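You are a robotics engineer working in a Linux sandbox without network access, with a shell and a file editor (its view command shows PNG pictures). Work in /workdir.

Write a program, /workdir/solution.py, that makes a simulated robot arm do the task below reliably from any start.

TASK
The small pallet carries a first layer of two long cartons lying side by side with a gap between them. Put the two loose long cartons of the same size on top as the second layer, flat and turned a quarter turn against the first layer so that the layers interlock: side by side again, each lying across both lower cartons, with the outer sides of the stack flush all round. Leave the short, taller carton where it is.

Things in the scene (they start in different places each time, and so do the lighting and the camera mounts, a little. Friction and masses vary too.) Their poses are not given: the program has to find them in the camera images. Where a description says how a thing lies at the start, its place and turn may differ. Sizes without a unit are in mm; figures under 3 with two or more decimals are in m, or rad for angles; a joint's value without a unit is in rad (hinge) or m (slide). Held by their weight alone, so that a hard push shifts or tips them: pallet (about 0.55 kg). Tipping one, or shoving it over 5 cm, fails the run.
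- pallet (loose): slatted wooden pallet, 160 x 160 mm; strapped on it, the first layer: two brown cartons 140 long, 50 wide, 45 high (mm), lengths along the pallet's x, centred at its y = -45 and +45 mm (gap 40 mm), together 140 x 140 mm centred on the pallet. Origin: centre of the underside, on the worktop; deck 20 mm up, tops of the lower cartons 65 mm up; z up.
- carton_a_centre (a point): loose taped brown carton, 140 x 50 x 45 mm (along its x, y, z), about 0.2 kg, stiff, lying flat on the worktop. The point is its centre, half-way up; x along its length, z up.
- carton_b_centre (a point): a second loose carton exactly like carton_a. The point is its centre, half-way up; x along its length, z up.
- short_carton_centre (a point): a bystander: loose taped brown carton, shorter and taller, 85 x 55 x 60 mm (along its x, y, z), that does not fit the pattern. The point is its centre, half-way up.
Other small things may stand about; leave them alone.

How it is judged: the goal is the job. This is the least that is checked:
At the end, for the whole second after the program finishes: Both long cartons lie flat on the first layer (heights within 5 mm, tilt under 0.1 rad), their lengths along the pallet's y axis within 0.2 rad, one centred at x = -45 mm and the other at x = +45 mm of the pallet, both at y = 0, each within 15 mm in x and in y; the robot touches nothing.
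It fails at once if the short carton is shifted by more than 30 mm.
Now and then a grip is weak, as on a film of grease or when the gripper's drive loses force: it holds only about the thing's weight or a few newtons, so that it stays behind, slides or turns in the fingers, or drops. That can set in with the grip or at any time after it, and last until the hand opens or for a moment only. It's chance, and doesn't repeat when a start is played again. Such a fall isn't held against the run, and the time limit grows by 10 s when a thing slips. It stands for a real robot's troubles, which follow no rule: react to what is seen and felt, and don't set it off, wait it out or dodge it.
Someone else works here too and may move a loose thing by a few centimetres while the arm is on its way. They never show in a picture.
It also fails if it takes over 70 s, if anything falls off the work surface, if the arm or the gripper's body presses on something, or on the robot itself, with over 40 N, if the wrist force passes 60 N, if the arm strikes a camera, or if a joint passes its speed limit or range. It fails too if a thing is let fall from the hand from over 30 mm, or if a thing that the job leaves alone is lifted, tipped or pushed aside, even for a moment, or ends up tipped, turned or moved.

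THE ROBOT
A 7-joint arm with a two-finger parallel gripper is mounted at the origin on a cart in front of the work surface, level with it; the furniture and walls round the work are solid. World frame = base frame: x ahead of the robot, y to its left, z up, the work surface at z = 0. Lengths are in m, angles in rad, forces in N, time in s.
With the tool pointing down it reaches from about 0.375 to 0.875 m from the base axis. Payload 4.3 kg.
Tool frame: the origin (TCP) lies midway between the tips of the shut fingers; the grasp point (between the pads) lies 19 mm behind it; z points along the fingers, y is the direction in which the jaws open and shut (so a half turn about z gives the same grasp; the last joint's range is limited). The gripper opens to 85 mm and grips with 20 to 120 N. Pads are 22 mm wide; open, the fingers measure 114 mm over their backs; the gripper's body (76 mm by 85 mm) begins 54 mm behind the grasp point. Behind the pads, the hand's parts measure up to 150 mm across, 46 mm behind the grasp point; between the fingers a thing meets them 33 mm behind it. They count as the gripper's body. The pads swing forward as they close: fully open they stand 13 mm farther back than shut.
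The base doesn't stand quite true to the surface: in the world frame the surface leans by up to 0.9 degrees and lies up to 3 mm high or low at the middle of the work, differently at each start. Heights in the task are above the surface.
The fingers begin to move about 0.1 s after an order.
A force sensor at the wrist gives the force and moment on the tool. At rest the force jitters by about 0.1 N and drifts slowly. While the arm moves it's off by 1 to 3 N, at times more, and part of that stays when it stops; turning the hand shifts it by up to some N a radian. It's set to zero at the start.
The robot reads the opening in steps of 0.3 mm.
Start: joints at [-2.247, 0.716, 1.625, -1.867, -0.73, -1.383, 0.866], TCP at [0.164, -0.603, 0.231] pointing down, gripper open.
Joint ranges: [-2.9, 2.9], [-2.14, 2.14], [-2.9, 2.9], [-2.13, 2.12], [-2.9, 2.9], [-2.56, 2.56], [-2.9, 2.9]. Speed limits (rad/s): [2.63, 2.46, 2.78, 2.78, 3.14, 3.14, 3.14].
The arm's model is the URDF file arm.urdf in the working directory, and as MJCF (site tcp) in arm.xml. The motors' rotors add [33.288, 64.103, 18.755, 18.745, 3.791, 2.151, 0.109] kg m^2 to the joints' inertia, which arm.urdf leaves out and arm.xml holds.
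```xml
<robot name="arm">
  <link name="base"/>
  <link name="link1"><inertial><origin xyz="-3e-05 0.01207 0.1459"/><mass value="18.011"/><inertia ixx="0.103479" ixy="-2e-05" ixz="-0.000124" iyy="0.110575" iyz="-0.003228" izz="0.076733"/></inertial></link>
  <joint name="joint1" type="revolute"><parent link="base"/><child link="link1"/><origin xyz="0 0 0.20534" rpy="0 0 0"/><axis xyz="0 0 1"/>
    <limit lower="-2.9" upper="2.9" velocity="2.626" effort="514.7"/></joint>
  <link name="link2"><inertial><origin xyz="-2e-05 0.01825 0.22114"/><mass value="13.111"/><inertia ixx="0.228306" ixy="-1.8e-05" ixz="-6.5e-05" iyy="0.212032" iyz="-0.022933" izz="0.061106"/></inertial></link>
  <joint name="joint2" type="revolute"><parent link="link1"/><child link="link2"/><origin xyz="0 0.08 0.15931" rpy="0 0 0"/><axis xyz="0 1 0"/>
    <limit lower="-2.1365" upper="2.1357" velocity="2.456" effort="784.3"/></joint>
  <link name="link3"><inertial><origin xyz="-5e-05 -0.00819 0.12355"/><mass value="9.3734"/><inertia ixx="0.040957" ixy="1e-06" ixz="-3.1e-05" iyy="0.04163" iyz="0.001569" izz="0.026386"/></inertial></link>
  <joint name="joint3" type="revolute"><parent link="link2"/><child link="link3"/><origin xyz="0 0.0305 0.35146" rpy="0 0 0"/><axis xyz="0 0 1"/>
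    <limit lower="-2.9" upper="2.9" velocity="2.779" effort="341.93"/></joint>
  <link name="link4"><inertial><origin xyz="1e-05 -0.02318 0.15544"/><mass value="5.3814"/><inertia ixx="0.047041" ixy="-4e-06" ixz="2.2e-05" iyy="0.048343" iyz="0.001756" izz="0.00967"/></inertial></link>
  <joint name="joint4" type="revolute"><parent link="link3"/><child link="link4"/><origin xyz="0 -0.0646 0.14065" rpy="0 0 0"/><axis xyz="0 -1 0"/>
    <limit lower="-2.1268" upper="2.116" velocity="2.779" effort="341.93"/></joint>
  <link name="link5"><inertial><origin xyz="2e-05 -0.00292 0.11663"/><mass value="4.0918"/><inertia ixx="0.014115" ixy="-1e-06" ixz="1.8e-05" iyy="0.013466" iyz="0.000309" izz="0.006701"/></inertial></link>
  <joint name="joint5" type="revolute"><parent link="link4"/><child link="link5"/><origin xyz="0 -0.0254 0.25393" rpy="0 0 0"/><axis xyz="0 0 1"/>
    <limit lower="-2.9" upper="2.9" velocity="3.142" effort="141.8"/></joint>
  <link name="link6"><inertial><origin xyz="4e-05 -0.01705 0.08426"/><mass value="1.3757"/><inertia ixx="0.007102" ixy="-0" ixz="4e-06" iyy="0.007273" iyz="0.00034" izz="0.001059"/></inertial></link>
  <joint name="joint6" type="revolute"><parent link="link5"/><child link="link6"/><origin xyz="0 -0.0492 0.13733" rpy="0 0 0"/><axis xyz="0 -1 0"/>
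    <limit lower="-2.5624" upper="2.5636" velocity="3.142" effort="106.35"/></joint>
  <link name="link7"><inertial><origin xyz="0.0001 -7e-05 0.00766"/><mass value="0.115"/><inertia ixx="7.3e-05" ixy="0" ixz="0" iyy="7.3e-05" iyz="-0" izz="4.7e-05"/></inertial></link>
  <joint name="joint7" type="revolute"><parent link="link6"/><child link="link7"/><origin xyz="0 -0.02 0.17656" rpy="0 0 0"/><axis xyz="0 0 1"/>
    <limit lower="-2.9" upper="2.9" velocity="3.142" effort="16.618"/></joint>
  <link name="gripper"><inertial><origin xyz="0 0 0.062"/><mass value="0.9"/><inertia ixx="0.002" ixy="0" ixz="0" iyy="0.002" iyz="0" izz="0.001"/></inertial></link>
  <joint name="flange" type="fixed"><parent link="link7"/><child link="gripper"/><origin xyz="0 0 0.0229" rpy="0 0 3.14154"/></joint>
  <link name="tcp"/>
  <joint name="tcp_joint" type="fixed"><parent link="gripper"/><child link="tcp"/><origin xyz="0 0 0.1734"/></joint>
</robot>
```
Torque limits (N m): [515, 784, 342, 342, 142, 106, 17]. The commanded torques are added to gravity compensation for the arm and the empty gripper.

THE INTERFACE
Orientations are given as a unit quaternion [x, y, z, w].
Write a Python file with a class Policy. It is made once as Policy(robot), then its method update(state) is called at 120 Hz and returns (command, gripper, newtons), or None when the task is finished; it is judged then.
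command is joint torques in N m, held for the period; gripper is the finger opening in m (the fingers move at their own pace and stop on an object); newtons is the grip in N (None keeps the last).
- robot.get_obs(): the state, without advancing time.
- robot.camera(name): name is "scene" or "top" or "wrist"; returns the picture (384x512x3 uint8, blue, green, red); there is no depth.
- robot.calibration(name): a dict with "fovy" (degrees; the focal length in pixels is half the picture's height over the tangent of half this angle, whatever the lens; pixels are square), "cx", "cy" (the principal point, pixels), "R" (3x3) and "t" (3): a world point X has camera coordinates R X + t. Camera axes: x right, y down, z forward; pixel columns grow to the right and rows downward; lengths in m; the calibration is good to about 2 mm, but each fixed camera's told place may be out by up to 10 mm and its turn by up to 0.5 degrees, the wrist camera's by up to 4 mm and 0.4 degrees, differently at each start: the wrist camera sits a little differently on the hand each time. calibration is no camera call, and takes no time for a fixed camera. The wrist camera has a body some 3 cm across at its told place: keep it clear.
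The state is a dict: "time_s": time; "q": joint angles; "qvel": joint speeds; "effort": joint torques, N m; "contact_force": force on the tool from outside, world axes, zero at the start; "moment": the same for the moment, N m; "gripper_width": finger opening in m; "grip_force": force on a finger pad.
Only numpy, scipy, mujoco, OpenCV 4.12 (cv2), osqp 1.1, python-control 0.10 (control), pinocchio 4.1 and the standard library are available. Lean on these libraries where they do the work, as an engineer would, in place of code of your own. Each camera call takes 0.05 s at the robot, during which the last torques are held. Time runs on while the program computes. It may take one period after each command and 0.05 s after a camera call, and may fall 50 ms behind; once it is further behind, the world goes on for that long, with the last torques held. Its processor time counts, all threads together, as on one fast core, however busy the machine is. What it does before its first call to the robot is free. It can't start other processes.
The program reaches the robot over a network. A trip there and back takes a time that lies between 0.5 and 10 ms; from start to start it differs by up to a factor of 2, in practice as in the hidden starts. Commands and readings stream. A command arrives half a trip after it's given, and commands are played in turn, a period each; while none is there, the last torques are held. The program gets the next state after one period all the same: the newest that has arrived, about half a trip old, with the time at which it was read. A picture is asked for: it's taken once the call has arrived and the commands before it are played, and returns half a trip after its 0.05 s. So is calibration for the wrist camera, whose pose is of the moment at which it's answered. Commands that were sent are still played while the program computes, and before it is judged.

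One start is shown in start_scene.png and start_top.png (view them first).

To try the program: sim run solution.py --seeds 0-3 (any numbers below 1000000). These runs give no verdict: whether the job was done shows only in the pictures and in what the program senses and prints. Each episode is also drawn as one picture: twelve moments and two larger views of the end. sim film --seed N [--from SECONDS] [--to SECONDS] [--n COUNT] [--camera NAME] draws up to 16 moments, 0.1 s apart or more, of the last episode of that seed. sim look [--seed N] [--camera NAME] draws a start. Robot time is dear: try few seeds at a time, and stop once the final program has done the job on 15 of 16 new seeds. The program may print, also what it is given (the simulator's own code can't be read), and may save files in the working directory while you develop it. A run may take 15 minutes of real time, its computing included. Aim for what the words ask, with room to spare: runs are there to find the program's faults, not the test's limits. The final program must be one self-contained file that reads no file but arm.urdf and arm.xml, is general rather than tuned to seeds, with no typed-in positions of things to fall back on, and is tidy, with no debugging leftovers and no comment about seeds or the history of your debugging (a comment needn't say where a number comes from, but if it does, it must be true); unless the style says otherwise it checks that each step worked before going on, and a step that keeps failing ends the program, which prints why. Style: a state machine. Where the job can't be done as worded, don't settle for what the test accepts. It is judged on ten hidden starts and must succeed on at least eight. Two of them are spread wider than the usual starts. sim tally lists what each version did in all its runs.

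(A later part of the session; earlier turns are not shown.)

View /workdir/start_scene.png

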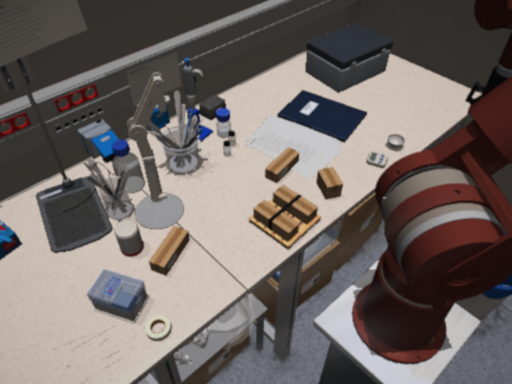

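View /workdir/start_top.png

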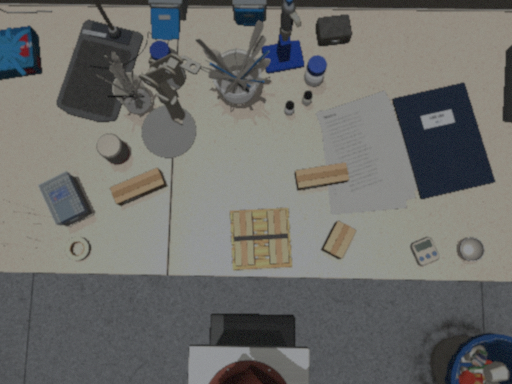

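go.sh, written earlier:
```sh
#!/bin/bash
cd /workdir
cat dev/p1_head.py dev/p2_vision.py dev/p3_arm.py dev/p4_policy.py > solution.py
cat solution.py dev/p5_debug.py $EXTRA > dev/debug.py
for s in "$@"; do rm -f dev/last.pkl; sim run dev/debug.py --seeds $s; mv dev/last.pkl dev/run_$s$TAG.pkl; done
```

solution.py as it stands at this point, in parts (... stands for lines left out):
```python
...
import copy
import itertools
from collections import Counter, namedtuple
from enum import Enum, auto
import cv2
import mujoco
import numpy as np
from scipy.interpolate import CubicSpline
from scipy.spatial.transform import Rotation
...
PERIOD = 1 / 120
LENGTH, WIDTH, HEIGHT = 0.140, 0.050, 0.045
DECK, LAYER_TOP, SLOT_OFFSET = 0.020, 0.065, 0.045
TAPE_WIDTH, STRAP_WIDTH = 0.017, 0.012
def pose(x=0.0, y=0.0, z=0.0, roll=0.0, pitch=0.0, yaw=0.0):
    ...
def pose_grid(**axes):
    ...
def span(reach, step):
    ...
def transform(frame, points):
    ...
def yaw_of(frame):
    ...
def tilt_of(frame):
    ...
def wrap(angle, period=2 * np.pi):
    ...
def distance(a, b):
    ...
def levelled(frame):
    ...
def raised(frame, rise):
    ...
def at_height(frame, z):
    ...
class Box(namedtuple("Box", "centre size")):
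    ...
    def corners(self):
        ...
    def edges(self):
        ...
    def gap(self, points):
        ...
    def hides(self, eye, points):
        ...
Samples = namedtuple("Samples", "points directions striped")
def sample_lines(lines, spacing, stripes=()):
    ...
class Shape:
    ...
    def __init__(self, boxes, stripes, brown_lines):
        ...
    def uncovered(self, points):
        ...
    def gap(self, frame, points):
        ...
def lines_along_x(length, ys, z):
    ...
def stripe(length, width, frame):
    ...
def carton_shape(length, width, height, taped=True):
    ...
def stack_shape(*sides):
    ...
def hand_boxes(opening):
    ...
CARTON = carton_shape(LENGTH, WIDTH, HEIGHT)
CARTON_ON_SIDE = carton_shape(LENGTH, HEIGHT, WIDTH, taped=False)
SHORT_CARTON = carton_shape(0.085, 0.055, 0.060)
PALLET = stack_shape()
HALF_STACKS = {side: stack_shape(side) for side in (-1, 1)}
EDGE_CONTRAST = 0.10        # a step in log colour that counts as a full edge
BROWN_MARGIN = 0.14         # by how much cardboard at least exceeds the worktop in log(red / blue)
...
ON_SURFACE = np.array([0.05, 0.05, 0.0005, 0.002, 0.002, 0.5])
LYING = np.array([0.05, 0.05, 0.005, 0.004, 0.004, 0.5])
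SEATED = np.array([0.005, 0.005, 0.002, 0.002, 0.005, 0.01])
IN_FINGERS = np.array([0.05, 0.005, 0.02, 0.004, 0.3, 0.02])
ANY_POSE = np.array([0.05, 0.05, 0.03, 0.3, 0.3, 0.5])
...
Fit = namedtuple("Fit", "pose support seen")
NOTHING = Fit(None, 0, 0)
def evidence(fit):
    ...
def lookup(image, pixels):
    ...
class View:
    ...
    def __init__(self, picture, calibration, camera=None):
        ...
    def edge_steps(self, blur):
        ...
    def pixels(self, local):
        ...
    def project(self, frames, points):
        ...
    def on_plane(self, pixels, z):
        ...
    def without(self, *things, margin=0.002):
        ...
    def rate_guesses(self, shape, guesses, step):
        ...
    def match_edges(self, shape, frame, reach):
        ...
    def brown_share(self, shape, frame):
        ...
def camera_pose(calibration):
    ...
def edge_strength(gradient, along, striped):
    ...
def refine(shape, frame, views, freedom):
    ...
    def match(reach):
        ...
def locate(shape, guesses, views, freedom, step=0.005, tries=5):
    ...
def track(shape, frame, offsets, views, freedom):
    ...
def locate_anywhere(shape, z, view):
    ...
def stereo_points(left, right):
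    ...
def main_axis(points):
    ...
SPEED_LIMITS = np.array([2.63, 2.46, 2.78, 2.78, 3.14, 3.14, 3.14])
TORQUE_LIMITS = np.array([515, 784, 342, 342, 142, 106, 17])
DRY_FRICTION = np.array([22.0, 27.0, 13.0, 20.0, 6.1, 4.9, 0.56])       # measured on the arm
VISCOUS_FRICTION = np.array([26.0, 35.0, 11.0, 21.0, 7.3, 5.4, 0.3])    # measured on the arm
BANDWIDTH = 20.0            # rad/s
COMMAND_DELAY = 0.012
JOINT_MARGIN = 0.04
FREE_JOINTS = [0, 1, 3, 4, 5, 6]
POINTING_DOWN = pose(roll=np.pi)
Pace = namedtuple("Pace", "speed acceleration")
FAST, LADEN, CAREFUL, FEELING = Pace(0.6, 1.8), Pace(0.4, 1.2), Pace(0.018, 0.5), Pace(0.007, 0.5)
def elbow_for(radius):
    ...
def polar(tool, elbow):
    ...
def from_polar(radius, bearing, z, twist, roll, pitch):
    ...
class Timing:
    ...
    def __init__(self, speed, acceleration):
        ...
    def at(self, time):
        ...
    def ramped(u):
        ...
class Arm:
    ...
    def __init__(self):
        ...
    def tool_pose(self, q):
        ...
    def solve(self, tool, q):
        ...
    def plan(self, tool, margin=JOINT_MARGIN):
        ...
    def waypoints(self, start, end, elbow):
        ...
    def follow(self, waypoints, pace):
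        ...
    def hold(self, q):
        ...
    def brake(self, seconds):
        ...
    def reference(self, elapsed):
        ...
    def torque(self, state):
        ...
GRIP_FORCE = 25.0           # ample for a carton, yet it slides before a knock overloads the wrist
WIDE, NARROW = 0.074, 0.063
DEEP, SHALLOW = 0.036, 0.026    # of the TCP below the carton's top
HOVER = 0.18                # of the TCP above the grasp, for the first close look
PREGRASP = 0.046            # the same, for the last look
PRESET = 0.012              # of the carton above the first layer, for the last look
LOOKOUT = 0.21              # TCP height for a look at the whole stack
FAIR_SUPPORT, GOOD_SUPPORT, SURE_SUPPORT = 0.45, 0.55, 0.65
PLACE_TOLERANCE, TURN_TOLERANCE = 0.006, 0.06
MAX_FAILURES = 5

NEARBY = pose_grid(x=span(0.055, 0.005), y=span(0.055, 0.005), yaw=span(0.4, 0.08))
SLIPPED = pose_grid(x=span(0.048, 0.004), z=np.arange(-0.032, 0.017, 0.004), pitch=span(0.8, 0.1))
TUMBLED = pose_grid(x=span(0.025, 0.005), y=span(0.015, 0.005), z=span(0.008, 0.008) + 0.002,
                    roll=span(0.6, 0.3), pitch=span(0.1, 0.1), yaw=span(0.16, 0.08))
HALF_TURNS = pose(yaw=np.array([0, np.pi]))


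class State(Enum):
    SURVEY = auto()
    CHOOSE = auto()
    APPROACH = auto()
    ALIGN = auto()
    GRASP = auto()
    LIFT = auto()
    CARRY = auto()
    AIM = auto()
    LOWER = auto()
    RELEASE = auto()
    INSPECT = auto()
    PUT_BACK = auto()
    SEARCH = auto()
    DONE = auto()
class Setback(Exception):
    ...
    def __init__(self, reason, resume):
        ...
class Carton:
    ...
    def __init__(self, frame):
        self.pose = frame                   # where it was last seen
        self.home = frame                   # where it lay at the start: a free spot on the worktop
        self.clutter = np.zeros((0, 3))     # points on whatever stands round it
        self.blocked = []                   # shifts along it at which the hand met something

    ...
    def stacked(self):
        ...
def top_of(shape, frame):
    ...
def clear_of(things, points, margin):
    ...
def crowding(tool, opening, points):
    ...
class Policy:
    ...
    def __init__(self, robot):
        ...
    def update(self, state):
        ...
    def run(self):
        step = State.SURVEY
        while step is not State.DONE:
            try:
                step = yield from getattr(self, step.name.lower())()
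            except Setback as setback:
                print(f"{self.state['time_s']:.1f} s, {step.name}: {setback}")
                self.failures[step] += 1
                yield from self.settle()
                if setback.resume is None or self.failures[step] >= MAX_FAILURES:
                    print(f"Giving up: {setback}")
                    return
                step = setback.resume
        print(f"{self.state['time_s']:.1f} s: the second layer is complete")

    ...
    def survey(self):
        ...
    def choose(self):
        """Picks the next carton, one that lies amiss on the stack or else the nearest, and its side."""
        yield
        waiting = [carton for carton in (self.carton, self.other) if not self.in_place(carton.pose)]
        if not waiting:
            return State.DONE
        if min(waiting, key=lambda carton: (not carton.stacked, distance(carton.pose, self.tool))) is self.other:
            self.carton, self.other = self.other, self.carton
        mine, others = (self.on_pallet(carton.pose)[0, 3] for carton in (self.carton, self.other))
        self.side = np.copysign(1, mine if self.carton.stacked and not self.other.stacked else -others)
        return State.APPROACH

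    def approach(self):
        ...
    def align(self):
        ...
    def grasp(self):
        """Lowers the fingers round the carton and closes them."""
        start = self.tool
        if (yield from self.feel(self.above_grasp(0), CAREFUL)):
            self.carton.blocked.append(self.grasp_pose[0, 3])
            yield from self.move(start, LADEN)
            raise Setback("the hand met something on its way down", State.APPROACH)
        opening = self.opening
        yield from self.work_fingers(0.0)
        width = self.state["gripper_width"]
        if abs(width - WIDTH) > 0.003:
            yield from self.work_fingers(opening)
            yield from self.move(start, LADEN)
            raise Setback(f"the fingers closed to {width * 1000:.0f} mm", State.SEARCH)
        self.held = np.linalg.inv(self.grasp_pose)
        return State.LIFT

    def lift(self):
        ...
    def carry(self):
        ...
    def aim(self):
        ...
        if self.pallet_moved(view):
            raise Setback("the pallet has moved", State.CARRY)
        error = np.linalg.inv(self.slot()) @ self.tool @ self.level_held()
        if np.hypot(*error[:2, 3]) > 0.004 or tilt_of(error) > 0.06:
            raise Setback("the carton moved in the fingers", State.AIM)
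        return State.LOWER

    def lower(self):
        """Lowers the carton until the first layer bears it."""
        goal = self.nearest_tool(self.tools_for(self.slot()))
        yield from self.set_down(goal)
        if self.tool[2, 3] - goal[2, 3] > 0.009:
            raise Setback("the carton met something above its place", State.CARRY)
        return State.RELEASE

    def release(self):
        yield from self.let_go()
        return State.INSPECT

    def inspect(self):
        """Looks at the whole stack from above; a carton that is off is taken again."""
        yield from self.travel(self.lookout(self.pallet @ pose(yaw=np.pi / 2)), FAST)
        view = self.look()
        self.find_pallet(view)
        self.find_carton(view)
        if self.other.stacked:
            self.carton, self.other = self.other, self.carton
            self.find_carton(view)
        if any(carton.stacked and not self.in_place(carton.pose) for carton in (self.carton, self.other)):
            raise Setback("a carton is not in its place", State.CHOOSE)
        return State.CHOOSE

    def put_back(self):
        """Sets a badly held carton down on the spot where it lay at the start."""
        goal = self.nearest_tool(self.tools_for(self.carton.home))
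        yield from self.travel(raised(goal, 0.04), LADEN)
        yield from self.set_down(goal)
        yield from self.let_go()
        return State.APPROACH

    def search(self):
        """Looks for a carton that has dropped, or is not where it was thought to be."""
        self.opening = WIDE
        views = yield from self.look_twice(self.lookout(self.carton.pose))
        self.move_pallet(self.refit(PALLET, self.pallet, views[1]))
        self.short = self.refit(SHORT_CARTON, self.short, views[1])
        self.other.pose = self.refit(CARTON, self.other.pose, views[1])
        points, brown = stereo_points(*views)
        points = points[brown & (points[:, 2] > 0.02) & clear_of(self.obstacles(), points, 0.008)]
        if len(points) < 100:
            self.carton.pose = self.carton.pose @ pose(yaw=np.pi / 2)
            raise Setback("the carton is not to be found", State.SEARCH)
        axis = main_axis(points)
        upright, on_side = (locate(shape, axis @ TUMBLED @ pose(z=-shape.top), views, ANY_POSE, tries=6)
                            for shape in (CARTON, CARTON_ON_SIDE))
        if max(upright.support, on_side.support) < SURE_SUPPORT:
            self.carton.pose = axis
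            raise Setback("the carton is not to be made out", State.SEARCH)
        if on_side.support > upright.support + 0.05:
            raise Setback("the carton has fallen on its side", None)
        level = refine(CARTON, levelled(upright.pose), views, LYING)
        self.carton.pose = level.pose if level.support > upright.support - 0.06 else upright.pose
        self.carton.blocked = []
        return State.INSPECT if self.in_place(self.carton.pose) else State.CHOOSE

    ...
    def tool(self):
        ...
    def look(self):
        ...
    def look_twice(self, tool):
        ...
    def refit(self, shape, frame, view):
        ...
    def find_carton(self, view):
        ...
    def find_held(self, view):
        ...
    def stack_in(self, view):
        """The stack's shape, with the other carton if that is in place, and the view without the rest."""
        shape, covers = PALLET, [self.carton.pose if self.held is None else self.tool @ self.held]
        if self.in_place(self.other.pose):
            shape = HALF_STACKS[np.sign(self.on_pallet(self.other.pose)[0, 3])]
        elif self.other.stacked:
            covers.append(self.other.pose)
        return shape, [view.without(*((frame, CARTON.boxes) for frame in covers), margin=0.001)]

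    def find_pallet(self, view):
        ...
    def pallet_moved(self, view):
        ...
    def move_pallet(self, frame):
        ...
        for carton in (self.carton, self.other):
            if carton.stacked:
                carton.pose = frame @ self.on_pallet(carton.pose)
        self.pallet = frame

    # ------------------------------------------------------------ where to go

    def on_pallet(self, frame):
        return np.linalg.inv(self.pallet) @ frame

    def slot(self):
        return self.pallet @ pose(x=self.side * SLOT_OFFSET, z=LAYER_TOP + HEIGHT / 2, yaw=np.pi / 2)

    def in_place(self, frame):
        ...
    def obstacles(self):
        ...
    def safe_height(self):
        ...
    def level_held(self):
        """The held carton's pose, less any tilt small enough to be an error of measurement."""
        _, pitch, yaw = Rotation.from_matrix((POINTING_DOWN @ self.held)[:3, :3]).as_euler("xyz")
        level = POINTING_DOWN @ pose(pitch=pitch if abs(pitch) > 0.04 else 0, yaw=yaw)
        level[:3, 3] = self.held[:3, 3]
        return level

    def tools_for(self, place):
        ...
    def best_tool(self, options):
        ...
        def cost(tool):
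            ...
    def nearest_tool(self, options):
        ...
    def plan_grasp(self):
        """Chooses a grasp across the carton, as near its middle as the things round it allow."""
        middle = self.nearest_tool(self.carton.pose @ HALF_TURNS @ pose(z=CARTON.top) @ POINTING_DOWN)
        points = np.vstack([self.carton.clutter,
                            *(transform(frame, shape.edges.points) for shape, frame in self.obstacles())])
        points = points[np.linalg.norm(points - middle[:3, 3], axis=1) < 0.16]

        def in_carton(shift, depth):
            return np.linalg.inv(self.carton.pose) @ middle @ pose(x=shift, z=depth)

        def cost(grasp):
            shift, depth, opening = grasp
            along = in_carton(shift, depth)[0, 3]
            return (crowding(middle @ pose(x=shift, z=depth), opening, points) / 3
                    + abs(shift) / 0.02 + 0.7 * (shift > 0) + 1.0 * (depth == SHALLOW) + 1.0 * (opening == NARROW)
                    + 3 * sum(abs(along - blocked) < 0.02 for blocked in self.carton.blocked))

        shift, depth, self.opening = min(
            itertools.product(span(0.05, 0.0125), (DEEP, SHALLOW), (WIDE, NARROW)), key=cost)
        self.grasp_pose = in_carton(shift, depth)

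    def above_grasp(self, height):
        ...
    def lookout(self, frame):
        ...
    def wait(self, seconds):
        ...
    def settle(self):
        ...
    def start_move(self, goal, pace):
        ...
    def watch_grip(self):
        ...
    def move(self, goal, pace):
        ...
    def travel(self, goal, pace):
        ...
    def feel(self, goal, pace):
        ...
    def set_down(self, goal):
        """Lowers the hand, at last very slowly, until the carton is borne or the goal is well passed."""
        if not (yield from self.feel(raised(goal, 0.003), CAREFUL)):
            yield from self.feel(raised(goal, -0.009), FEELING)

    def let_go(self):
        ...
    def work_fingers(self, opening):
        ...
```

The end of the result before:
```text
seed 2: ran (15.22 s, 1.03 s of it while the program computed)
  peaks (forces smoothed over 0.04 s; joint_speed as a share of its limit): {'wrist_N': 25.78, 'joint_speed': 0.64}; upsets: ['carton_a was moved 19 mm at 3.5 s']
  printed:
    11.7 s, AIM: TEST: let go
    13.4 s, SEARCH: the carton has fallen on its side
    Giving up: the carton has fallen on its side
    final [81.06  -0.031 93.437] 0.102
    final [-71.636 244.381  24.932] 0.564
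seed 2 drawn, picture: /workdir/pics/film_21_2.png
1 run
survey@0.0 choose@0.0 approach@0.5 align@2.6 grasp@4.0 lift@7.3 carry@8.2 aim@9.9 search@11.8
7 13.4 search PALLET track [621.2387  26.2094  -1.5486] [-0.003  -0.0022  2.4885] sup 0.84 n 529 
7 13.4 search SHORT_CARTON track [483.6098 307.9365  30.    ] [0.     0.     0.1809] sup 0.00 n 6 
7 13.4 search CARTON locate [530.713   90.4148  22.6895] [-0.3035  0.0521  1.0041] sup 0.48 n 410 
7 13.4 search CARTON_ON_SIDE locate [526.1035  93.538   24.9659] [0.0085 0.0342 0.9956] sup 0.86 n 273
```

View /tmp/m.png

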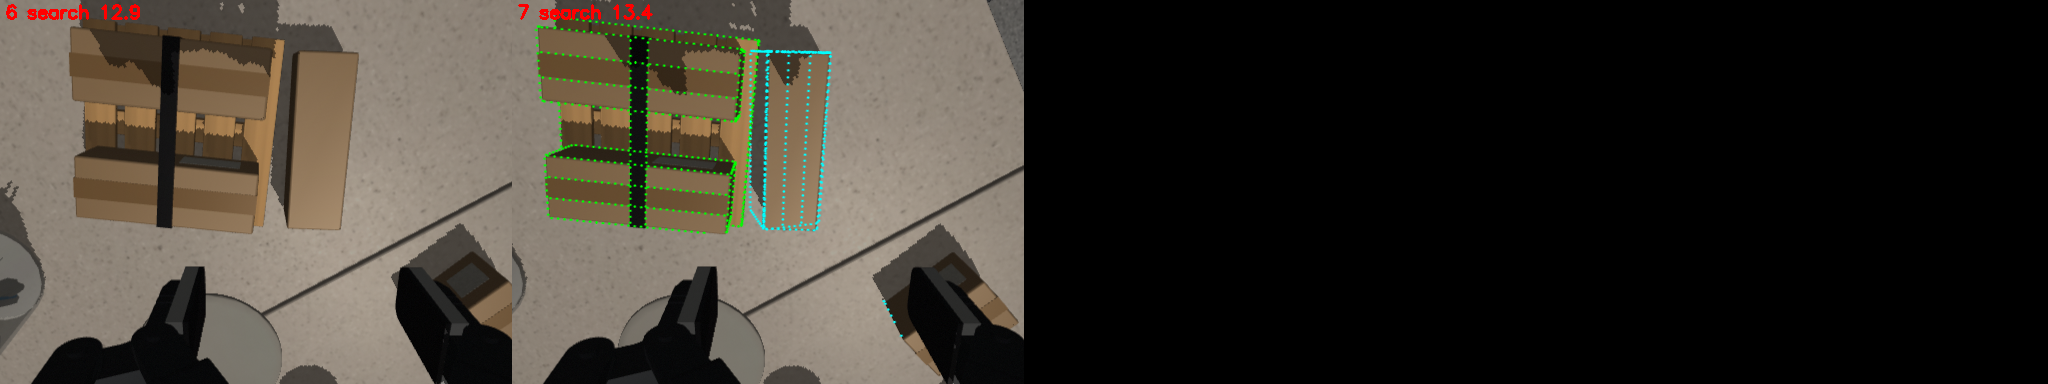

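```bash
cd /workdir; python - <<'E'
s=open('dev/p4_policy.py').read()
a=s.index("    def lower(self)");b=s.index("    def release")
s=s[:a]+'''    def lower(self):
        """Lowers the carton until the first layer bears it; if that is not felt when due, looks why."""
        goal = self.nearest_tool(self.tools_for(self.slot()))
        touched = yield from self.set_down(goal)
        if not touched or self.tool[2, 3] - goal[2, 3] > 0.007:
            self.find_held(self.look())
            if abs((self.tool @ self.held)[2, 3] - self.slot()[2, 3]) > 0.007:
                raise Setback("the carton is not resting on the first layer", State.CARRY)
        return State.RELEASE

'''+s[b:]
s=s.replace('''        """Lowers the hand, at last very slowly, until the carton is borne or the goal is well passed."""
        if not (yield from self.feel(raised(goal, 0.003), CAREFUL)):
            yield from self.feel(raised(goal, -0.009), FEELING)
''','''        """Lowers the hand, at last very slowly, to a little below the goal; returns whether it met something."""
        return ((yield from self.feel(raised(goal, 0.003), CAREFUL))
                or (yield from self.feel(raised(goal, -0.010), FEELING)))
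''')
s=s.replace('''        self.held = np.linalg.inv(self.grasp_pose)
''','''        self.held = np.linalg.inv(self.grasp_pose)
        if self.carton.pose[2, 3] < HEIGHT / 2 + 0.012 and tilt_of(self.carton.pose) < 0.05:
            self.carton.home = self.carton.pose
''').replace("# where it lay at the start: a free spot on the worktop","# where it last lay flat on the worktop").replace("on the spot where it lay at the start.","on the worktop, where it was taken from.")
s=s.replace("pose(pitch=pitch if abs(pitch) > 0.04 else 0, yaw=yaw)","pose(pitch=np.clip(pitch, -0.7, 0.7) if abs(pitch) > 0.04 else 0, yaw=yaw)")
s=s.replace('''        """The held carton's pose, less any tilt small enough to be an error of measurement."""''','''        """The held carton's pose with only that tilt which the hand is to make up for: not one small
        enough to be an error of measurement, and no more than the wrist has room for."""''')
s=s.replace('''        if self.other.stacked:
            self.carton, self.other = self.other, self.carton
            self.find_carton(view)
''','''        if self.other.stacked:
            self.swap_cartons()
            self.find_carton(view)
''').replace('''is self.other:
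            self.carton, self.other = self.other, self.carton
''','''is self.other:
            self.swap_cartons()
''').replace('''    def on_pallet(self''','''    def swap_cartons(self):
        self.carton, self.other = self.other, self.carton

    def on_pallet(self''')
s=s.replace('''        print(f"{self.state['time_s']:.1f} s: the second layer is complete")
''','''        x, y, z = np.transpose([1000 * self.on_pallet(c.pose)[:3, 3] for c in (self.carton, self.other)]).round(1)
        print(f"{self.state['time_s']:.1f} s: done, the cartons are seen at x = {x}, y = {y}, z = {z} mm of the pallet")
''')
s=s.replace('''    def release(self):
''','''    def release(self):
        """Leaves the carton on the stack."""
''')
s=s.replace('''NEARBY = pose_grid''','''# Where to look for a thing that may have been moved, has slid in the fingers, or has dropped.
NEARBY = pose_grid''')
s=s.replace('''        """Chooses a grasp across the carton, as near its middle as the things round it allow."""''','''        """Chooses a grasp across the carton, as near its middle as the things round it allow. A shift
        away from the camera's side is preferred, since it leaves more of the carton in sight."""''')
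s=s.replace("            self.carton.pose = self.carton.pose @ pose(yaw=np.pi / 2)\n","            self.carton.pose = self.carton.pose @ pose(yaw=np.pi / 2)   # look crosswise next time\n")
open('dev/p4_policy.py','w').write(s)
E
dev/go.sh; cat solution.py; awk 'length>120' solution.py; python -m pyflakes solution.py 2>&1 | head -5
python - <<'E'
import pickle,glob,numpy as np
for fn in sorted(glob.glob('/workdir/dev/run_*.pkl')):
    d=pickle.load(open(fn,'rb'));L=d['log'];o=[]
    for (a,n),(b,m) in zip(d['steps'],d['steps'][1:]):
        if n=='lower':
            z0=L[np.searchsorted(L[:,0],a),3];z1=L[np.searchsorted(L[:,0],b),3];o.append(round(float(z1-z0)*1000+12,1))
    print(fn[-12:],o,end=' ')
E
```

```text
"""Stacks two long cartons crosswise on the first layer of a pallet.

The top camera finds the things roughly; the wrist camera then fits box models to their edges
before every grasp, before every set-down and after it. Policy is the state machine, Arm plans
and tracks the motions, View and locate() do the seeing. Poses are 4x4 matrices, in m and rad.
"""
import copy
import itertools
from collections import Counter, namedtuple
from enum import Enum, auto

import cv2
import mujoco
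import numpy as np
from scipy.interpolate import CubicSpline
from scipy.spatial.transform import Rotation

cv2.setNumThreads(1)

PERIOD = 1 / 120
LENGTH, WIDTH, HEIGHT = 0.140, 0.050, 0.045
DECK, LAYER_TOP, SLOT_OFFSET = 0.020, 0.065, 0.045
TAPE_WIDTH, STRAP_WIDTH = 0.017, 0.012


# ---------------------------------------------------------------- geometry

def pose(x=0.0, y=0.0, z=0.0, roll=0.0, pitch=0.0, yaw=0.0):
    """A pose, or a stack of poses if arrays are given."""
    values = np.stack(np.broadcast_arrays(x, y, z, roll, pitch, yaw), axis=-1).astype(float)
    rotations = Rotation.from_euler("xyz", values[..., 3:].reshape(-1, 3)).as_matrix()
    result = np.zeros(values.shape[:-1] + (4, 4))
    result[..., :3, :3] = rotations.reshape(values.shape[:-1] + (3, 3))
    result[..., :3, 3] = values[..., :3]
    result[..., 3, 3] = 1
    return result


def pose_grid(**axes):
    """The poses for all combinations of the given coordinate values."""
    mesh = np.meshgrid(*axes.values())
    return pose(**{name: values.ravel() for name, values in zip(axes, mesh)})


def span(reach, step):
    """Values from -reach to +reach, zero among them."""
    count = round(reach / step)
    return np.arange(-count, count + 1) * step


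def transform(frame, points):
    return points @ frame[:3, :3].T + frame[:3, 3]


def yaw_of(frame):
    return np.arctan2(frame[1, 0], frame[0, 0])


def tilt_of(frame):
    return np.arccos(np.clip(frame[2, 2], -1, 1))


def wrap(angle, period=2 * np.pi):
    return (angle + period / 2) % period - period / 2


def distance(a, b):
    """Horizontal distance between two poses."""
    return np.linalg.norm(a[:2, 3] - b[:2, 3])


def levelled(frame):
    return pose(*frame[:3, 3], yaw=yaw_of(frame))


def raised(frame, rise):
    return pose(z=rise) @ frame


def at_height(frame, z):
    return raised(frame, z - frame[2, 3])


class Box(namedtuple("Box", "centre size")):
    """A box along the axes of the frame that it is given in."""

    def corners(self):
        signs = np.array(list(itertools.product((-0.5, 0.5), repeat=3)))
        return self.centre + signs * self.size

    def edges(self):
        corners = self.corners()
        return [(corners[i], corners[i | bit]) for bit in (1, 2, 4) for i in range(8) if not i & bit]

    def gap(self, points):
        """Signed distance of points from the surface."""
        beyond = np.abs(points - self.centre) - np.divide(self.size, 2)
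        return np.linalg.norm(np.maximum(beyond, 0), axis=-1) + np.minimum(beyond.max(axis=-1), 0)

    def hides(self, eye, points):
        """Which points lie behind the box, seen from the eye."""
        half = np.divide(self.size, 2) - 0.0004
        rays = points - eye + 1e-9
        a, b = (self.centre - half - eye) / rays, (self.centre + half - eye) / rays
        enter, leave = np.minimum(a, b).max(axis=1), np.maximum(a, b).min(axis=1)
        return (enter < leave) & (enter < 1)


Samples = namedtuple("Samples", "points directions striped")


def sample_lines(lines, spacing, stripes=()):
    """Points along line segments, the direction at each, and whether it borders a stripe."""
    samples = []
    for index, (start, end) in enumerate(np.array([*lines, *stripes], np.float32)):
        length = np.linalg.norm(end - start)
        count = max(1, round(length / spacing))
        samples += [(start + (end - start) * (i + 0.5) / count, (end - start) / length, index >= len(lines))
                    for i in range(count)]
    return Samples(*map(np.array, zip(*samples)))


class Shape:
    """Boxes with dark stripes on them, sampled for matching against pictures."""

    def __init__(self, boxes, stripes, brown_lines):
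        self.boxes = boxes
        self.top = max(box.corners()[:, 2].max() for box in boxes)
        lines = [edge for box in boxes for edge in box.edges()]
        self.edges = sample_lines(lines, 0.005, stripes)
        coarse = sample_lines(lines, 0.016, stripes)
        upper = self.uncovered(coarse.points) & (coarse.points[:, 2] > DECK + 0.001)
        self.top_edges = Samples(*(values[upper] for values in coarse))
        brown = sample_lines(brown_lines, 0.024).points
        self.brown_points = brown[self.uncovered(brown)]

    def uncovered(self, points):
        return self.gap(np.eye(4), points + (0, 0, 0.002)) > 0.001

    def gap(self, frame, points):
        local = transform(np.linalg.inv(frame), points)
        return np.min([box.gap(local) for box in self.boxes], axis=0)


def lines_along_x(length, ys, z):
    return [((-length / 2, y, z), (length / 2, y, z)) for y in ys]


def stripe(length, width, frame):
    """The two borders of a stripe along the frame's x, each with the stripe on its left."""
    right, left = lines_along_x(length, (-width / 2, width / 2), 0)
    return list(transform(frame, np.array([right, left[::-1]])))


def carton_shape(length, width, height, taped=True):
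    tape = stripe(length, TAPE_WIDTH, pose(z=height / 2))
    for end in (-1, 1):
        tape += stripe(0.018, TAPE_WIDTH, pose(x=end * length / 2, z=height / 2 - 0.009, pitch=end * np.pi / 2))
    brown = lines_along_x(length, (-0.35 * width, 0, 0.35 * width), height / 2)
    return Shape([Box((0, 0, 0), (length, width, height))], tape if taped else [], brown)


def stack_shape(*sides):
    """The pallet with its strapped first layer, and second-layer cartons on the given sides."""
    boxes = [Box((0, 0, DECK / 2), (0.160, 0.160, DECK))]
    stripes, brown = stripe(LENGTH, STRAP_WIDTH, pose(z=LAYER_TOP, yaw=np.pi / 2)), []
    tops = [pose(y=side * SLOT_OFFSET, z=LAYER_TOP) for side in (-1, 1)]
    tops += [pose(x=side * SLOT_OFFSET, z=LAYER_TOP + HEIGHT, yaw=np.pi / 2) for side in sides]
    for top in tops:
        boxes.append(Box(top[:3, 3] - (0, 0, HEIGHT / 2), np.abs(top[:3, :3]) @ (LENGTH, WIDTH, HEIGHT)))
        stripes += stripe(LENGTH, TAPE_WIDTH, top)
        brown += list(transform(top, np.array(lines_along_x(LENGTH, (-0.35 * WIDTH, 0.35 * WIDTH), 0))))
    return Shape(boxes, stripes, brown)


def hand_boxes(opening):
    """The fingers and their linkages in the tool frame."""
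    return [box for side in (-1, 1) for box in (
        Box((0, side * (opening / 2 + 0.007), -0.029), (0.022, 0.015, 0.050)),
        Box((0, side * (opening / 2 + 0.011), -0.069), (0.028, 0.042, 0.034)))]


CARTON = carton_shape(LENGTH, WIDTH, HEIGHT)
CARTON_ON_SIDE = carton_shape(LENGTH, HEIGHT, WIDTH, taped=False)
SHORT_CARTON = carton_shape(0.085, 0.055, 0.060)
PALLET = stack_shape()
HALF_STACKS = {side: stack_shape(side) for side in (-1, 1)}


# ---------------------------------------------------------------- vision

EDGE_CONTRAST = 0.10        # a step in log colour that counts as a full edge
BROWN_MARGIN = 0.14         # by how much cardboard at least exceeds the worktop in log(red / blue)

# How far a fit may stray from its first guess: x, y, z, roll, pitch, yaw of the thing.
ON_SURFACE = np.array([0.05, 0.05, 0.0005, 0.002, 0.002, 0.5])
LYING = np.array([0.05, 0.05, 0.005, 0.004, 0.004, 0.5])
SEATED = np.array([0.005, 0.005, 0.002, 0.002, 0.005, 0.01])
IN_FINGERS = np.array([0.05, 0.005, 0.02, 0.004, 0.3, 0.02])
ANY_POSE = np.array([0.05, 0.05, 0.03, 0.3, 0.3, 0.5])

# Support is the share of the visible outline that the pictures bear out; seen counts its points.
Fit = namedtuple("Fit", "pose support seen")
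NOTHING = Fit(None, 0, 0)


def evidence(fit):
    return (fit.support - 0.3) * fit.seen


def lookup(image, pixels):
    """Bilinear samples of an image at a 2-D array of pixels; zero outside."""
    return cv2.remap(image, np.ascontiguousarray(pixels, np.float32), None, cv2.INTER_LINEAR)


class View:
    """One picture with its camera: edge gradients, brownness and what is hidden in it."""

    def __init__(self, picture, calibration, camera=None):
        self.camera = camera_pose(calibration) if camera is None else camera
        self.focal = float(picture.shape[0] / 2 / np.tan(np.radians(calibration["fovy"]) / 2))
        self.centre = np.array([calibration["cx"], calibration["cy"]], np.float32)
        self.to_camera = np.linalg.inv(self.camera)
        blue, green, red = cv2.split(cv2.log(picture.astype(np.float32) + 6))
        self.grey = cv2.cvtColor(picture, cv2.COLOR_BGR2GRAY)
        self.channels = cv2.merge([(blue + green + red) / 3, red - blue])
        self.gradient = self.edge_steps(0.9)
        redness = cv2.GaussianBlur(red - blue, (0, 0), 1.0)
        lit = redness[::4, ::4][green[::4, ::4] > np.log(60)]
        worktop = np.median(lit[lit < np.percentile(lit, 20) + 0.25])
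        self.brown = np.clip(0.5 + (redness - worktop - BROWN_MARGIN) / 0.1, 0, 1).astype(np.float32)
        self.clear = np.ones(red.shape, np.float32)

    def edge_steps(self, blur):
        """Gradients of brightness and redness, scaled to the height of a step edge."""
        smooth = cv2.GaussianBlur(self.channels, (0, 0), blur)
        scale = np.sqrt(2 * np.pi * (blur ** 2 + 0.6)) / 8
        return np.dstack([cv2.Sobel(smooth, -1, 1, 0, scale=scale), cv2.Sobel(smooth, -1, 0, 1, scale=scale)])

    def pixels(self, local):
        return local[..., :2] * (self.focal / np.maximum(local[..., 2:], 0.01)) + self.centre

    def project(self, frames, points):
        """Pixels of a thing's points, for one pose or a stack of poses."""
        frames = (self.to_camera @ frames).astype(np.float32)
        local = points.astype(np.float32) @ frames[..., :3, :3].swapaxes(-1, -2) + frames[..., None, :3, 3]
        return self.pixels(local)

    def on_plane(self, pixels, z):
        """World points at height z behind the pixels."""
        rays = np.c_[(pixels - self.centre) / self.focal, np.ones(len(pixels))] @ self.camera[:3, :3].T
        return self.camera[:3, 3] + rays * (z - self.camera[2, 3]) / rays[:, 2:]

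    def without(self, *things, margin=0.002):
        """A copy of the view in which the things, each (pose, boxes), are ignored."""
        view = copy.copy(self)
        view.clear = self.clear.copy()
        for frame, boxes in things:
            for box in boxes:
                corners = Box(box.centre, np.add(box.size, 2 * margin)).corners()
                hull = cv2.convexHull(self.project(frame, corners).round().astype(np.int32))
                cv2.fillConvexPoly(view.clear, hull, 0)
        return view

    def rate_guesses(self, shape, guesses, step):
        """How well the top of the shape matches at each of many poses, good to about one step."""
        depth = np.linalg.norm(guesses[len(guesses) // 2, :3, 3] - self.camera[:3, 3]) - shape.top
        gradient = self.edge_steps(max(0.9, 0.4 * step * self.focal / depth))
        points, directions, striped = shape.top_edges
        ratings = []
        for frames in np.array_split(guesses, 1 + len(guesses) // 1000):
            pixels = self.project(frames, points)
            along = self.project(frames, points + 0.002 * directions) - pixels
            along /= np.hypot(along[..., :1], along[..., 1:]) + 1e-9
            edge = np.minimum(edge_strength(lookup(gradient, pixels), along, striped) / EDGE_CONTRAST, 1)
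            inside = self.project(frames, shape.brown_points)
            ratings.append(((edge - 0.3) * lookup(self.clear, pixels)).mean(axis=1)
                           + ((lookup(self.brown, inside) - 0.8) * lookup(self.clear, inside)).mean(axis=1))
        return np.concatenate(ratings)

    def match_edges(self, shape, frame, reach):
        """For the shape's visible edge points: offset in pixels to the nearest edge of the picture,
        its strength from 0 to 1, and the offset's Jacobian for a twist in the shape's frame."""
        eye = transform(np.linalg.inv(frame), self.camera[:3, 3])
        visible = lookup(self.clear, self.project(frame, shape.edges.points)[None])[0] > 0.99
        for box in shape.boxes:
            visible &= ~box.hides(eye, shape.edges.points)
        if not visible.any():
            return np.zeros(0), np.zeros(0), np.zeros((0, 6))
        points, directions, striped = (values[visible] for values in shape.edges)
        relative = self.to_camera @ frame
        local = transform(relative, points)
        pixels = self.pixels(local)
        along = self.project(frame, points + 0.002 * directions) - pixels
        along /= np.linalg.norm(along, axis=1, keepdims=True) + 1e-9
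        normal = along @ [[0, 1], [-1, 0]]

        steps = span(reach + 1, 0.5)
        probes = pixels[:, None] + steps[:, None] * normal[:, None]
        strength = edge_strength(lookup(self.gradient, probes), along[:, None], striped[:, None])
        strength *= lookup(self.clear, probes)
        middle = strength[:, 1:-1]
        peaks = middle * (middle >= strength[:, :-2]) * (middle > strength[:, 2:]) / EDGE_CONTRAST
        best = (peaks / (peaks + 2) * np.exp(-0.5 * (steps[1:-1] / reach) ** 2)).argmax(axis=1)
        found = np.minimum(peaks[np.arange(len(best)), best], 1)

        slope = np.c_[normal, -(normal * local[:, :2]).sum(axis=1) / local[:, 2]] * self.focal / local[:, 2:]
        slope = slope @ relative[:3, :3]
        return steps[1:-1][best], found, np.c_[slope, np.cross(points, slope)]

    def brown_share(self, shape, frame):
        pixels = self.project(frame, shape.brown_points)[None]
        clear = lookup(self.clear, pixels)
        return (lookup(self.brown, pixels) * clear).sum() / max(clear.sum(), 1)


def camera_pose(calibration):
    to_camera = np.eye(4)
    to_camera[:3, :3], to_camera[:3, 3] = calibration["R"], calibration["t"]
    return np.linalg.inv(to_camera)


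def edge_strength(gradient, along, striped):
    """Colour step across a line, less the step along it. A stripe must be darker than its ground."""
    light_x, red_x, light_y, red_y = np.moveaxis(gradient, -1, 0)
    ux, uy = along[..., 0], along[..., 1]
    light, red = light_y * ux - light_x * uy, np.abs(red_y * ux - red_x * uy)
    light = np.where(striped, light, np.abs(light)) - np.abs(light_x * ux + light_y * uy)
    red = np.where(striped, 0, red - np.abs(red_x * ux + red_y * uy))
    return np.maximum(np.maximum(light, red), 0)


def refine(shape, frame, views, freedom):
    """Pulls the shape's edges onto the pictures' edges by robust Gauss-Newton steps."""
    def match(reach):
        return map(np.concatenate, zip(*(view.match_edges(shape, frame, reach) for view in views)))

    stiffness = np.diag(1 / freedom ** 2)
    strayed = np.zeros(6)
    for reach in (10, 7, 4, 3, 2):
        offset, strength, jacobian = match(reach)
        twist = np.zeros(6)
< truncated lines 343-805 >
...f lower(self):
        """Lowers the carton until the first layer bears it; if that is not felt when due, looks why."""
        goal = self.nearest_tool(self.tools_for(self.slot()))
        touched = yield from self.set_down(goal)
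        if not touched or self.tool[2, 3] - goal[2, 3] > 0.007:
            self.find_held(self.look())
            if abs((self.tool @ self.held)[2, 3] - self.slot()[2, 3]) > 0.007:
                raise Setback("the carton is not resting on the first layer", State.CARRY)
        return State.RELEASE

    def release(self):
        """Leaves the carton on the stack."""
        yield from self.let_go()
        return State.INSPECT

    def inspect(self):
        """Looks at the whole stack from above; a carton that is off is taken again."""
        yield from self.travel(self.lookout(self.pallet @ pose(yaw=np.pi / 2)), FAST)
        view = self.look()
        self.find_pallet(view)
        self.find_carton(view)
        if self.other.stacked:
            self.swap_cartons()
            self.find_carton(view)
        if any(carton.stacked and not self.in_place(carton.pose) for carton in (self.carton, self.other)):
            raise Setback("a carton is not in its place", State.CHOOSE)
        return State.CHOOSE

    def put_back(self):
        """Sets a badly held carton down on the worktop, where it was taken from."""
        goal = self.nearest_tool(self.tools_for(self.carton.home))
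        yield from self.travel(raised(goal, 0.04), LADEN)
        yield from self.set_down(goal)
        yield from self.let_go()
        return State.APPROACH

    def search(self):
        """Looks for a carton that has dropped, or is not where it was thought to be."""
        self.opening = WIDE
        views = yield from self.look_twice(self.lookout(self.carton.pose))
        self.move_pallet(self.refit(PALLET, self.pallet, views[1]))
        self.short = self.refit(SHORT_CARTON, self.short, views[1])
        self.other.pose = self.refit(CARTON, self.other.pose, views[1])
        points, brown = stereo_points(*views)
        points = points[brown & (points[:, 2] > 0.02) & clear_of(self.obstacles(), points, 0.008)]
        if len(points) < 100:
            self.carton.pose = self.carton.pose @ pose(yaw=np.pi / 2)   # look crosswise next time
            raise Setback("the carton is not to be found", State.SEARCH)
        axis = main_axis(points)
        upright, on_side = (locate(shape, axis @ TUMBLED @ pose(z=-shape.top), views, ANY_POSE, tries=6)
                            for shape in (CARTON, CARTON_ON_SIDE))
        if max(upright.support, on_side.support) < SURE_SUPPORT:
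            self.carton.pose = axis
            raise Setback("the carton is not to be made out", State.SEARCH)
        if on_side.support > upright.support + 0.05:
            raise Setback("the carton has fallen on its side", None)
        level = refine(CARTON, levelled(upright.pose), views, LYING)
        self.carton.pose = level.pose if level.support > upright.support - 0.06 else upright.pose
        self.carton.blocked = []
        return State.INSPECT if self.in_place(self.carton.pose) else State.CHOOSE

    # ------------------------------------------------------------ seeing

    @property
    def tool(self):
        return self.arm.tool_pose(self.state["q"])

    def look(self):
        view = View(self.robot.camera("wrist"), self.wrist_lens, self.tool @ self.mount)
        return view.without((self.tool, hand_boxes(self.state["gripper_width"])), margin=0.004)

    def look_twice(self, tool):
        """A stereo pair from about the given tool pose, with the camera over the tool's axis."""
        views = []
        for step in (-0.015, 0.015):
            yield from self.travel(tool @ pose(x=-0.02, y=step - self.mount[1, 3]), FAST)
            views.append(self.look())
        return views

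    def refit(self, shape, frame, view):
        """A thing's pose by the view if it is near and plain to see, or else as it was."""
        if distance(frame, self.tool) > 0.22:
            return frame
        fit = track(shape, frame, NEARBY, [view], LYING)
        return fit.pose if fit.support > GOOD_SUPPORT and fit.seen > 0.2 * len(shape.edges.points) else frame

    def find_carton(self, view):
        fit = track(CARTON, self.carton.pose, NEARBY, [view], LYING)
        if fit.support < SURE_SUPPORT or np.linalg.norm((fit.pose - self.other.pose)[:3, 3]) < 0.03:
            raise Setback("the carton is not where it was", State.SEARCH)
        self.carton.pose = fit.pose

    def find_held(self, view):
        fit = refine(CARTON, self.tool @ self.held, [view], SEATED)
        slipped = locate(CARTON, self.tool @ self.held @ SLIPPED, [view], IN_FINGERS, step=0.004, tries=8)
        if slipped.support > fit.support + 0.1:
            fit = slipped
        if fit.support < FAIR_SUPPORT:
            raise Setback("the carton's seat in the fingers is unclear", State.PUT_BACK)
        self.held = np.linalg.inv(self.tool) @ fit.pose

    def stack_in(self, view):
        """The stack's shape, with the other carton if that is in place, and the view without the rest."""
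        shape, covers = PALLET, [self.carton.pose if self.held is None else self.tool @ self.held]
        if self.in_place(self.other.pose):
            shape = HALF_STACKS[np.sign(self.on_pallet(self.other.pose)[0, 3])]
        elif self.other.stacked:
            covers.append(self.other.pose)
        return shape, [view.without(*((frame, CARTON.boxes) for frame in covers), margin=0.001)]

    def find_pallet(self, view):
        shape, views = self.stack_in(view)
        fit = track(shape, self.pallet, NEARBY, views, LYING)
        if fit.support < GOOD_SUPPORT:
            raise Setback("the pallet is not to be seen", State.INSPECT if self.held is None else State.CARRY)
        self.move_pallet(fit.pose)

    def pallet_moved(self, view):
        """Whether a close view shows the pallet elsewhere. The load hides much of it from there, so
        after two setbacks the better view from the carrying height has the last word."""
        if self.failures[State.AIM] >= 2:
            return False
        shape, views = self.stack_in(view)
        fit = track(shape, self.pallet, NEARBY, views, LYING)
        return fit.support > GOOD_SUPPORT and distance(fit.pose, self.pallet) > 0.005

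    def move_pallet(self, frame):
        """Takes a new pose of the pallet; what is stacked on it goes along."""
        for carton in (self.carton, self.other):
            if carton.stacked:
                carton.pose = frame @ self.on_pallet(carton.pose)
        self.pallet = frame

    # ------------------------------------------------------------ where to go

    def swap_cartons(self):
        self.carton, self.other = self.other, self.carton

    def on_pallet(self, frame):
        return np.linalg.inv(self.pallet) @ frame

    def slot(self):
        return self.pallet @ pose(x=self.side * SLOT_OFFSET, z=LAYER_TOP + HEIGHT / 2, yaw=np.pi / 2)

    def in_place(self, frame):
        frame = self.on_pallet(frame)
        x, y, z = frame[:3, 3]
        return (max(abs(abs(x) - SLOT_OFFSET), abs(y)) < PLACE_TOLERANCE and abs(z - LAYER_TOP - HEIGHT / 2) < 0.008
                and abs(wrap(yaw_of(frame) - np.pi / 2, np.pi)) < TURN_TOLERANCE and tilt_of(frame) < 0.08)

    def obstacles(self):
        return [(PALLET, self.pallet), (SHORT_CARTON, self.short), (CARTON, self.other.pose)]

    def safe_height(self):
        """The TCP height at which the hand and its load pass over everything."""
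        top = max(top_of(*thing) for thing in self.obstacles())
        if len(self.carton.clutter) > 30:
            top = max(top, min(np.sort(self.carton.clutter[:, 2])[-30], 0.13))
        if self.held is None:
            return max(top, top_of(CARTON, self.carton.pose), LAYER_TOP + HEIGHT) + 0.03
        return max(top + 0.025, 0.10) + top_of(CARTON, self.held)

    def level_held(self):
        """The held carton's pose with only that tilt which the hand is to make up for: not one small
        enough to be an error of measurement, and no more than the wrist has room for."""
        _, pitch, yaw = Rotation.from_matrix((POINTING_DOWN @ self.held)[:3, :3]).as_euler("xyz")
        level = POINTING_DOWN @ pose(pitch=np.clip(pitch, -0.7, 0.7) if abs(pitch) > 0.04 else 0, yaw=yaw)
        level[:3, 3] = self.held[:3, 3]
        return level

    def tools_for(self, place):
        """The two tool poses that put the held carton in a place."""
        return place @ HALF_TURNS @ np.linalg.inv(self.level_held())

    def best_tool(self, options):
        """Of equivalent tool poses, a reachable one with little turning and the camera not far out."""
        def cost(tool):
            waypoints = self.arm.plan(tool, margin=0.2)
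            if waypoints is None:
                return np.inf
            outreach = np.hypot(*(tool @ self.mount)[:2, 3])
            return 0.012 * abs(waypoints[-1, 6] - waypoints[0, 6]) + max(0, outreach - 0.66)
        return min(options, key=cost)

    def nearest_tool(self, options):
        """Of equivalent tool poses, the one turned as the hand is now, if it is within reach."""
        nearest = max(options, key=lambda tool: tool[:3, 0] @ self.tool[:3, 0])
        return nearest if self.arm.plan(nearest) is not None else self.best_tool(options)

    def plan_grasp(self):
        """Chooses a grasp across the carton, as near its middle as the things round it allow. A shift
        away from the camera's side is preferred, since it leaves more of the carton in sight."""
        middle = self.nearest_tool(self.carton.pose @ HALF_TURNS @ pose(z=CARTON.top) @ POINTING_DOWN)
        points = np.vstack([self.carton.clutter,
                            *(transform(frame, shape.edges.points) for shape, frame in self.obstacles())])
        points = points[np.linalg.norm(points - middle[:3, 3], axis=1) < 0.16]

        def in_carton(shift, depth):
            return np.linalg.inv(self.carton.pose) @ middle @ pose(x=shift, z=depth)

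        def cost(grasp):
            shift, depth, opening = grasp
            along = in_carton(shift, depth)[0, 3]
            return (crowding(middle @ pose(x=shift, z=depth), opening, points) / 3
                    + abs(shift) / 0.02 + 0.7 * (shift > 0) + 1.0 * (depth == SHALLOW) + 1.0 * (opening == NARROW)
                    + 3 * sum(abs(along - blocked) < 0.02 for blocked in self.carton.blocked))

        shift, depth, self.opening = min(
            itertools.product(span(0.05, 0.0125), (DEEP, SHALLOW), (WIDE, NARROW)), key=cost)
        self.grasp_pose = in_carton(shift, depth)

    def above_grasp(self, height):
        return self.carton.pose @ self.grasp_pose @ pose(z=-height)

    def lookout(self, frame):
        """A tool pose high above a frame, with the tool's x along the frame's."""
        return self.best_tool(at_height(levelled(frame), LOOKOUT) @ HALF_TURNS @ POINTING_DOWN)

    # ------------------------------------------------------------ moving

    def wait(self, seconds):
        for _ in range(round(seconds / PERIOD)):
            yield

    def settle(self):
        for tick in range(50):
            yield
            if tick > 6 and self.arm.path is None and np.abs(self.state["qvel"]).max() < 0.006:
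                return

    def start_move(self, goal, pace):
        waypoints = self.arm.plan(goal)
        if waypoints is None:
            raise Setback(f"the point {goal[:3, 3].round(3)} is out of reach", None)
        yield from self.wait(0.025)
        self.arm.follow(waypoints, pace)

    def watch_grip(self):
        """Stops the arm if the fingers have closed on nothing."""
        if self.held is not None and self.state["gripper_width"] < WIDTH - 0.012:
            self.carton.pose, self.held = self.tool @ self.held, None
            self.opening = self.state["gripper_width"]
            self.arm.brake(0.25)
            raise Setback("the carton slipped out of the fingers", State.SEARCH)

    def move(self, goal, pace):
        """Moves through free space, and stops at a knock."""
        yield from self.start_move(goal, pace)
        limit = max(20, np.linalg.norm(self.state["contact_force"]) + 10)
        while self.arm.path is not None:
            yield
            self.watch_grip()
            if np.linalg.norm(self.state["contact_force"]) > limit:
                self.arm.brake(0.06)
                raise Setback("the hand met something", State.SEARCH if self.held is None else State.LIFT)
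        yield from self.settle()

    def travel(self, goal, pace):
        """Moves to the goal, by way of the safe height unless it is straight above or below."""
        safe, here = self.safe_height(), self.tool
        if distance(here, goal) > 0.008 or np.trace(here[:3, :3].T @ goal[:3, :3]) < 2.98:
            if here[2, 3] < safe - 0.008:
                yield from self.move(at_height(here, safe), pace)
            if goal[2, 3] < safe - 0.008:
                yield from self.move(at_height(goal, safe), pace)
        yield from self.move(goal, pace)

    def feel(self, goal, pace):
        """Moves down towards the goal until the hand meets something; returns whether it did."""
        yield from self.start_move(goal, pace)
        free = self.state["contact_force"].copy()
        while self.arm.path is not None:
            yield
            self.watch_grip()
            force = self.state["contact_force"] - free
            if force[2] > 3 or np.hypot(*force[:2]) > 10:
                self.arm.hold(self.state["q"])
                yield from self.settle()
                return True
        return False

    def set_down(self, goal):
        """Lowers the hand, at last very slowly, to a little below the goal; returns whether it met something."""
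        return ((yield from self.feel(raised(goal, 0.003), CAREFUL))
                or (yield from self.feel(raised(goal, -0.010), FEELING)))

    def let_go(self):
        """Opens the fingers and draws the hand clear."""
        self.carton.pose, self.held = levelled(self.tool @ self.held), None
        yield from self.work_fingers(NARROW)
        yield from self.move(self.tool @ pose(z=-PREGRASP), LADEN)
        self.opening = WIDE

    def work_fingers(self, opening):
        """Orders an opening and waits until the fingers have come to rest."""
        self.opening = opening
        yield from self.wait(0.2)
        for _ in range(20):
            before = self.state["gripper_width"]
            yield from self.wait(0.1)
            if abs(self.state["gripper_width"] - before) < 0.0005:
                return
ev/run_0.pkl [-1.9, -3.8] ev/run_1.pkl [-2.1] /run_111.pkl [-2.1, -3.1] /run_199.pkl [-4.1, -2.4] /run_22s.pkl [] v/run_23.pkl [-0.4, 1.3] /run_23s.pkl [] v/run_26.pkl [-3.1, -3.1] v/run_2a.pkl [-1.7, -2.9] v/run_2b.pkl [] v/run_3b.pkl [] ev/run_4.pkl [-3.5, -3.3] /run_45s.pkl [] ev/run_5.pkl [-2.6, -2.5] v/run_95.pkl [-2.4, -2.1]
```

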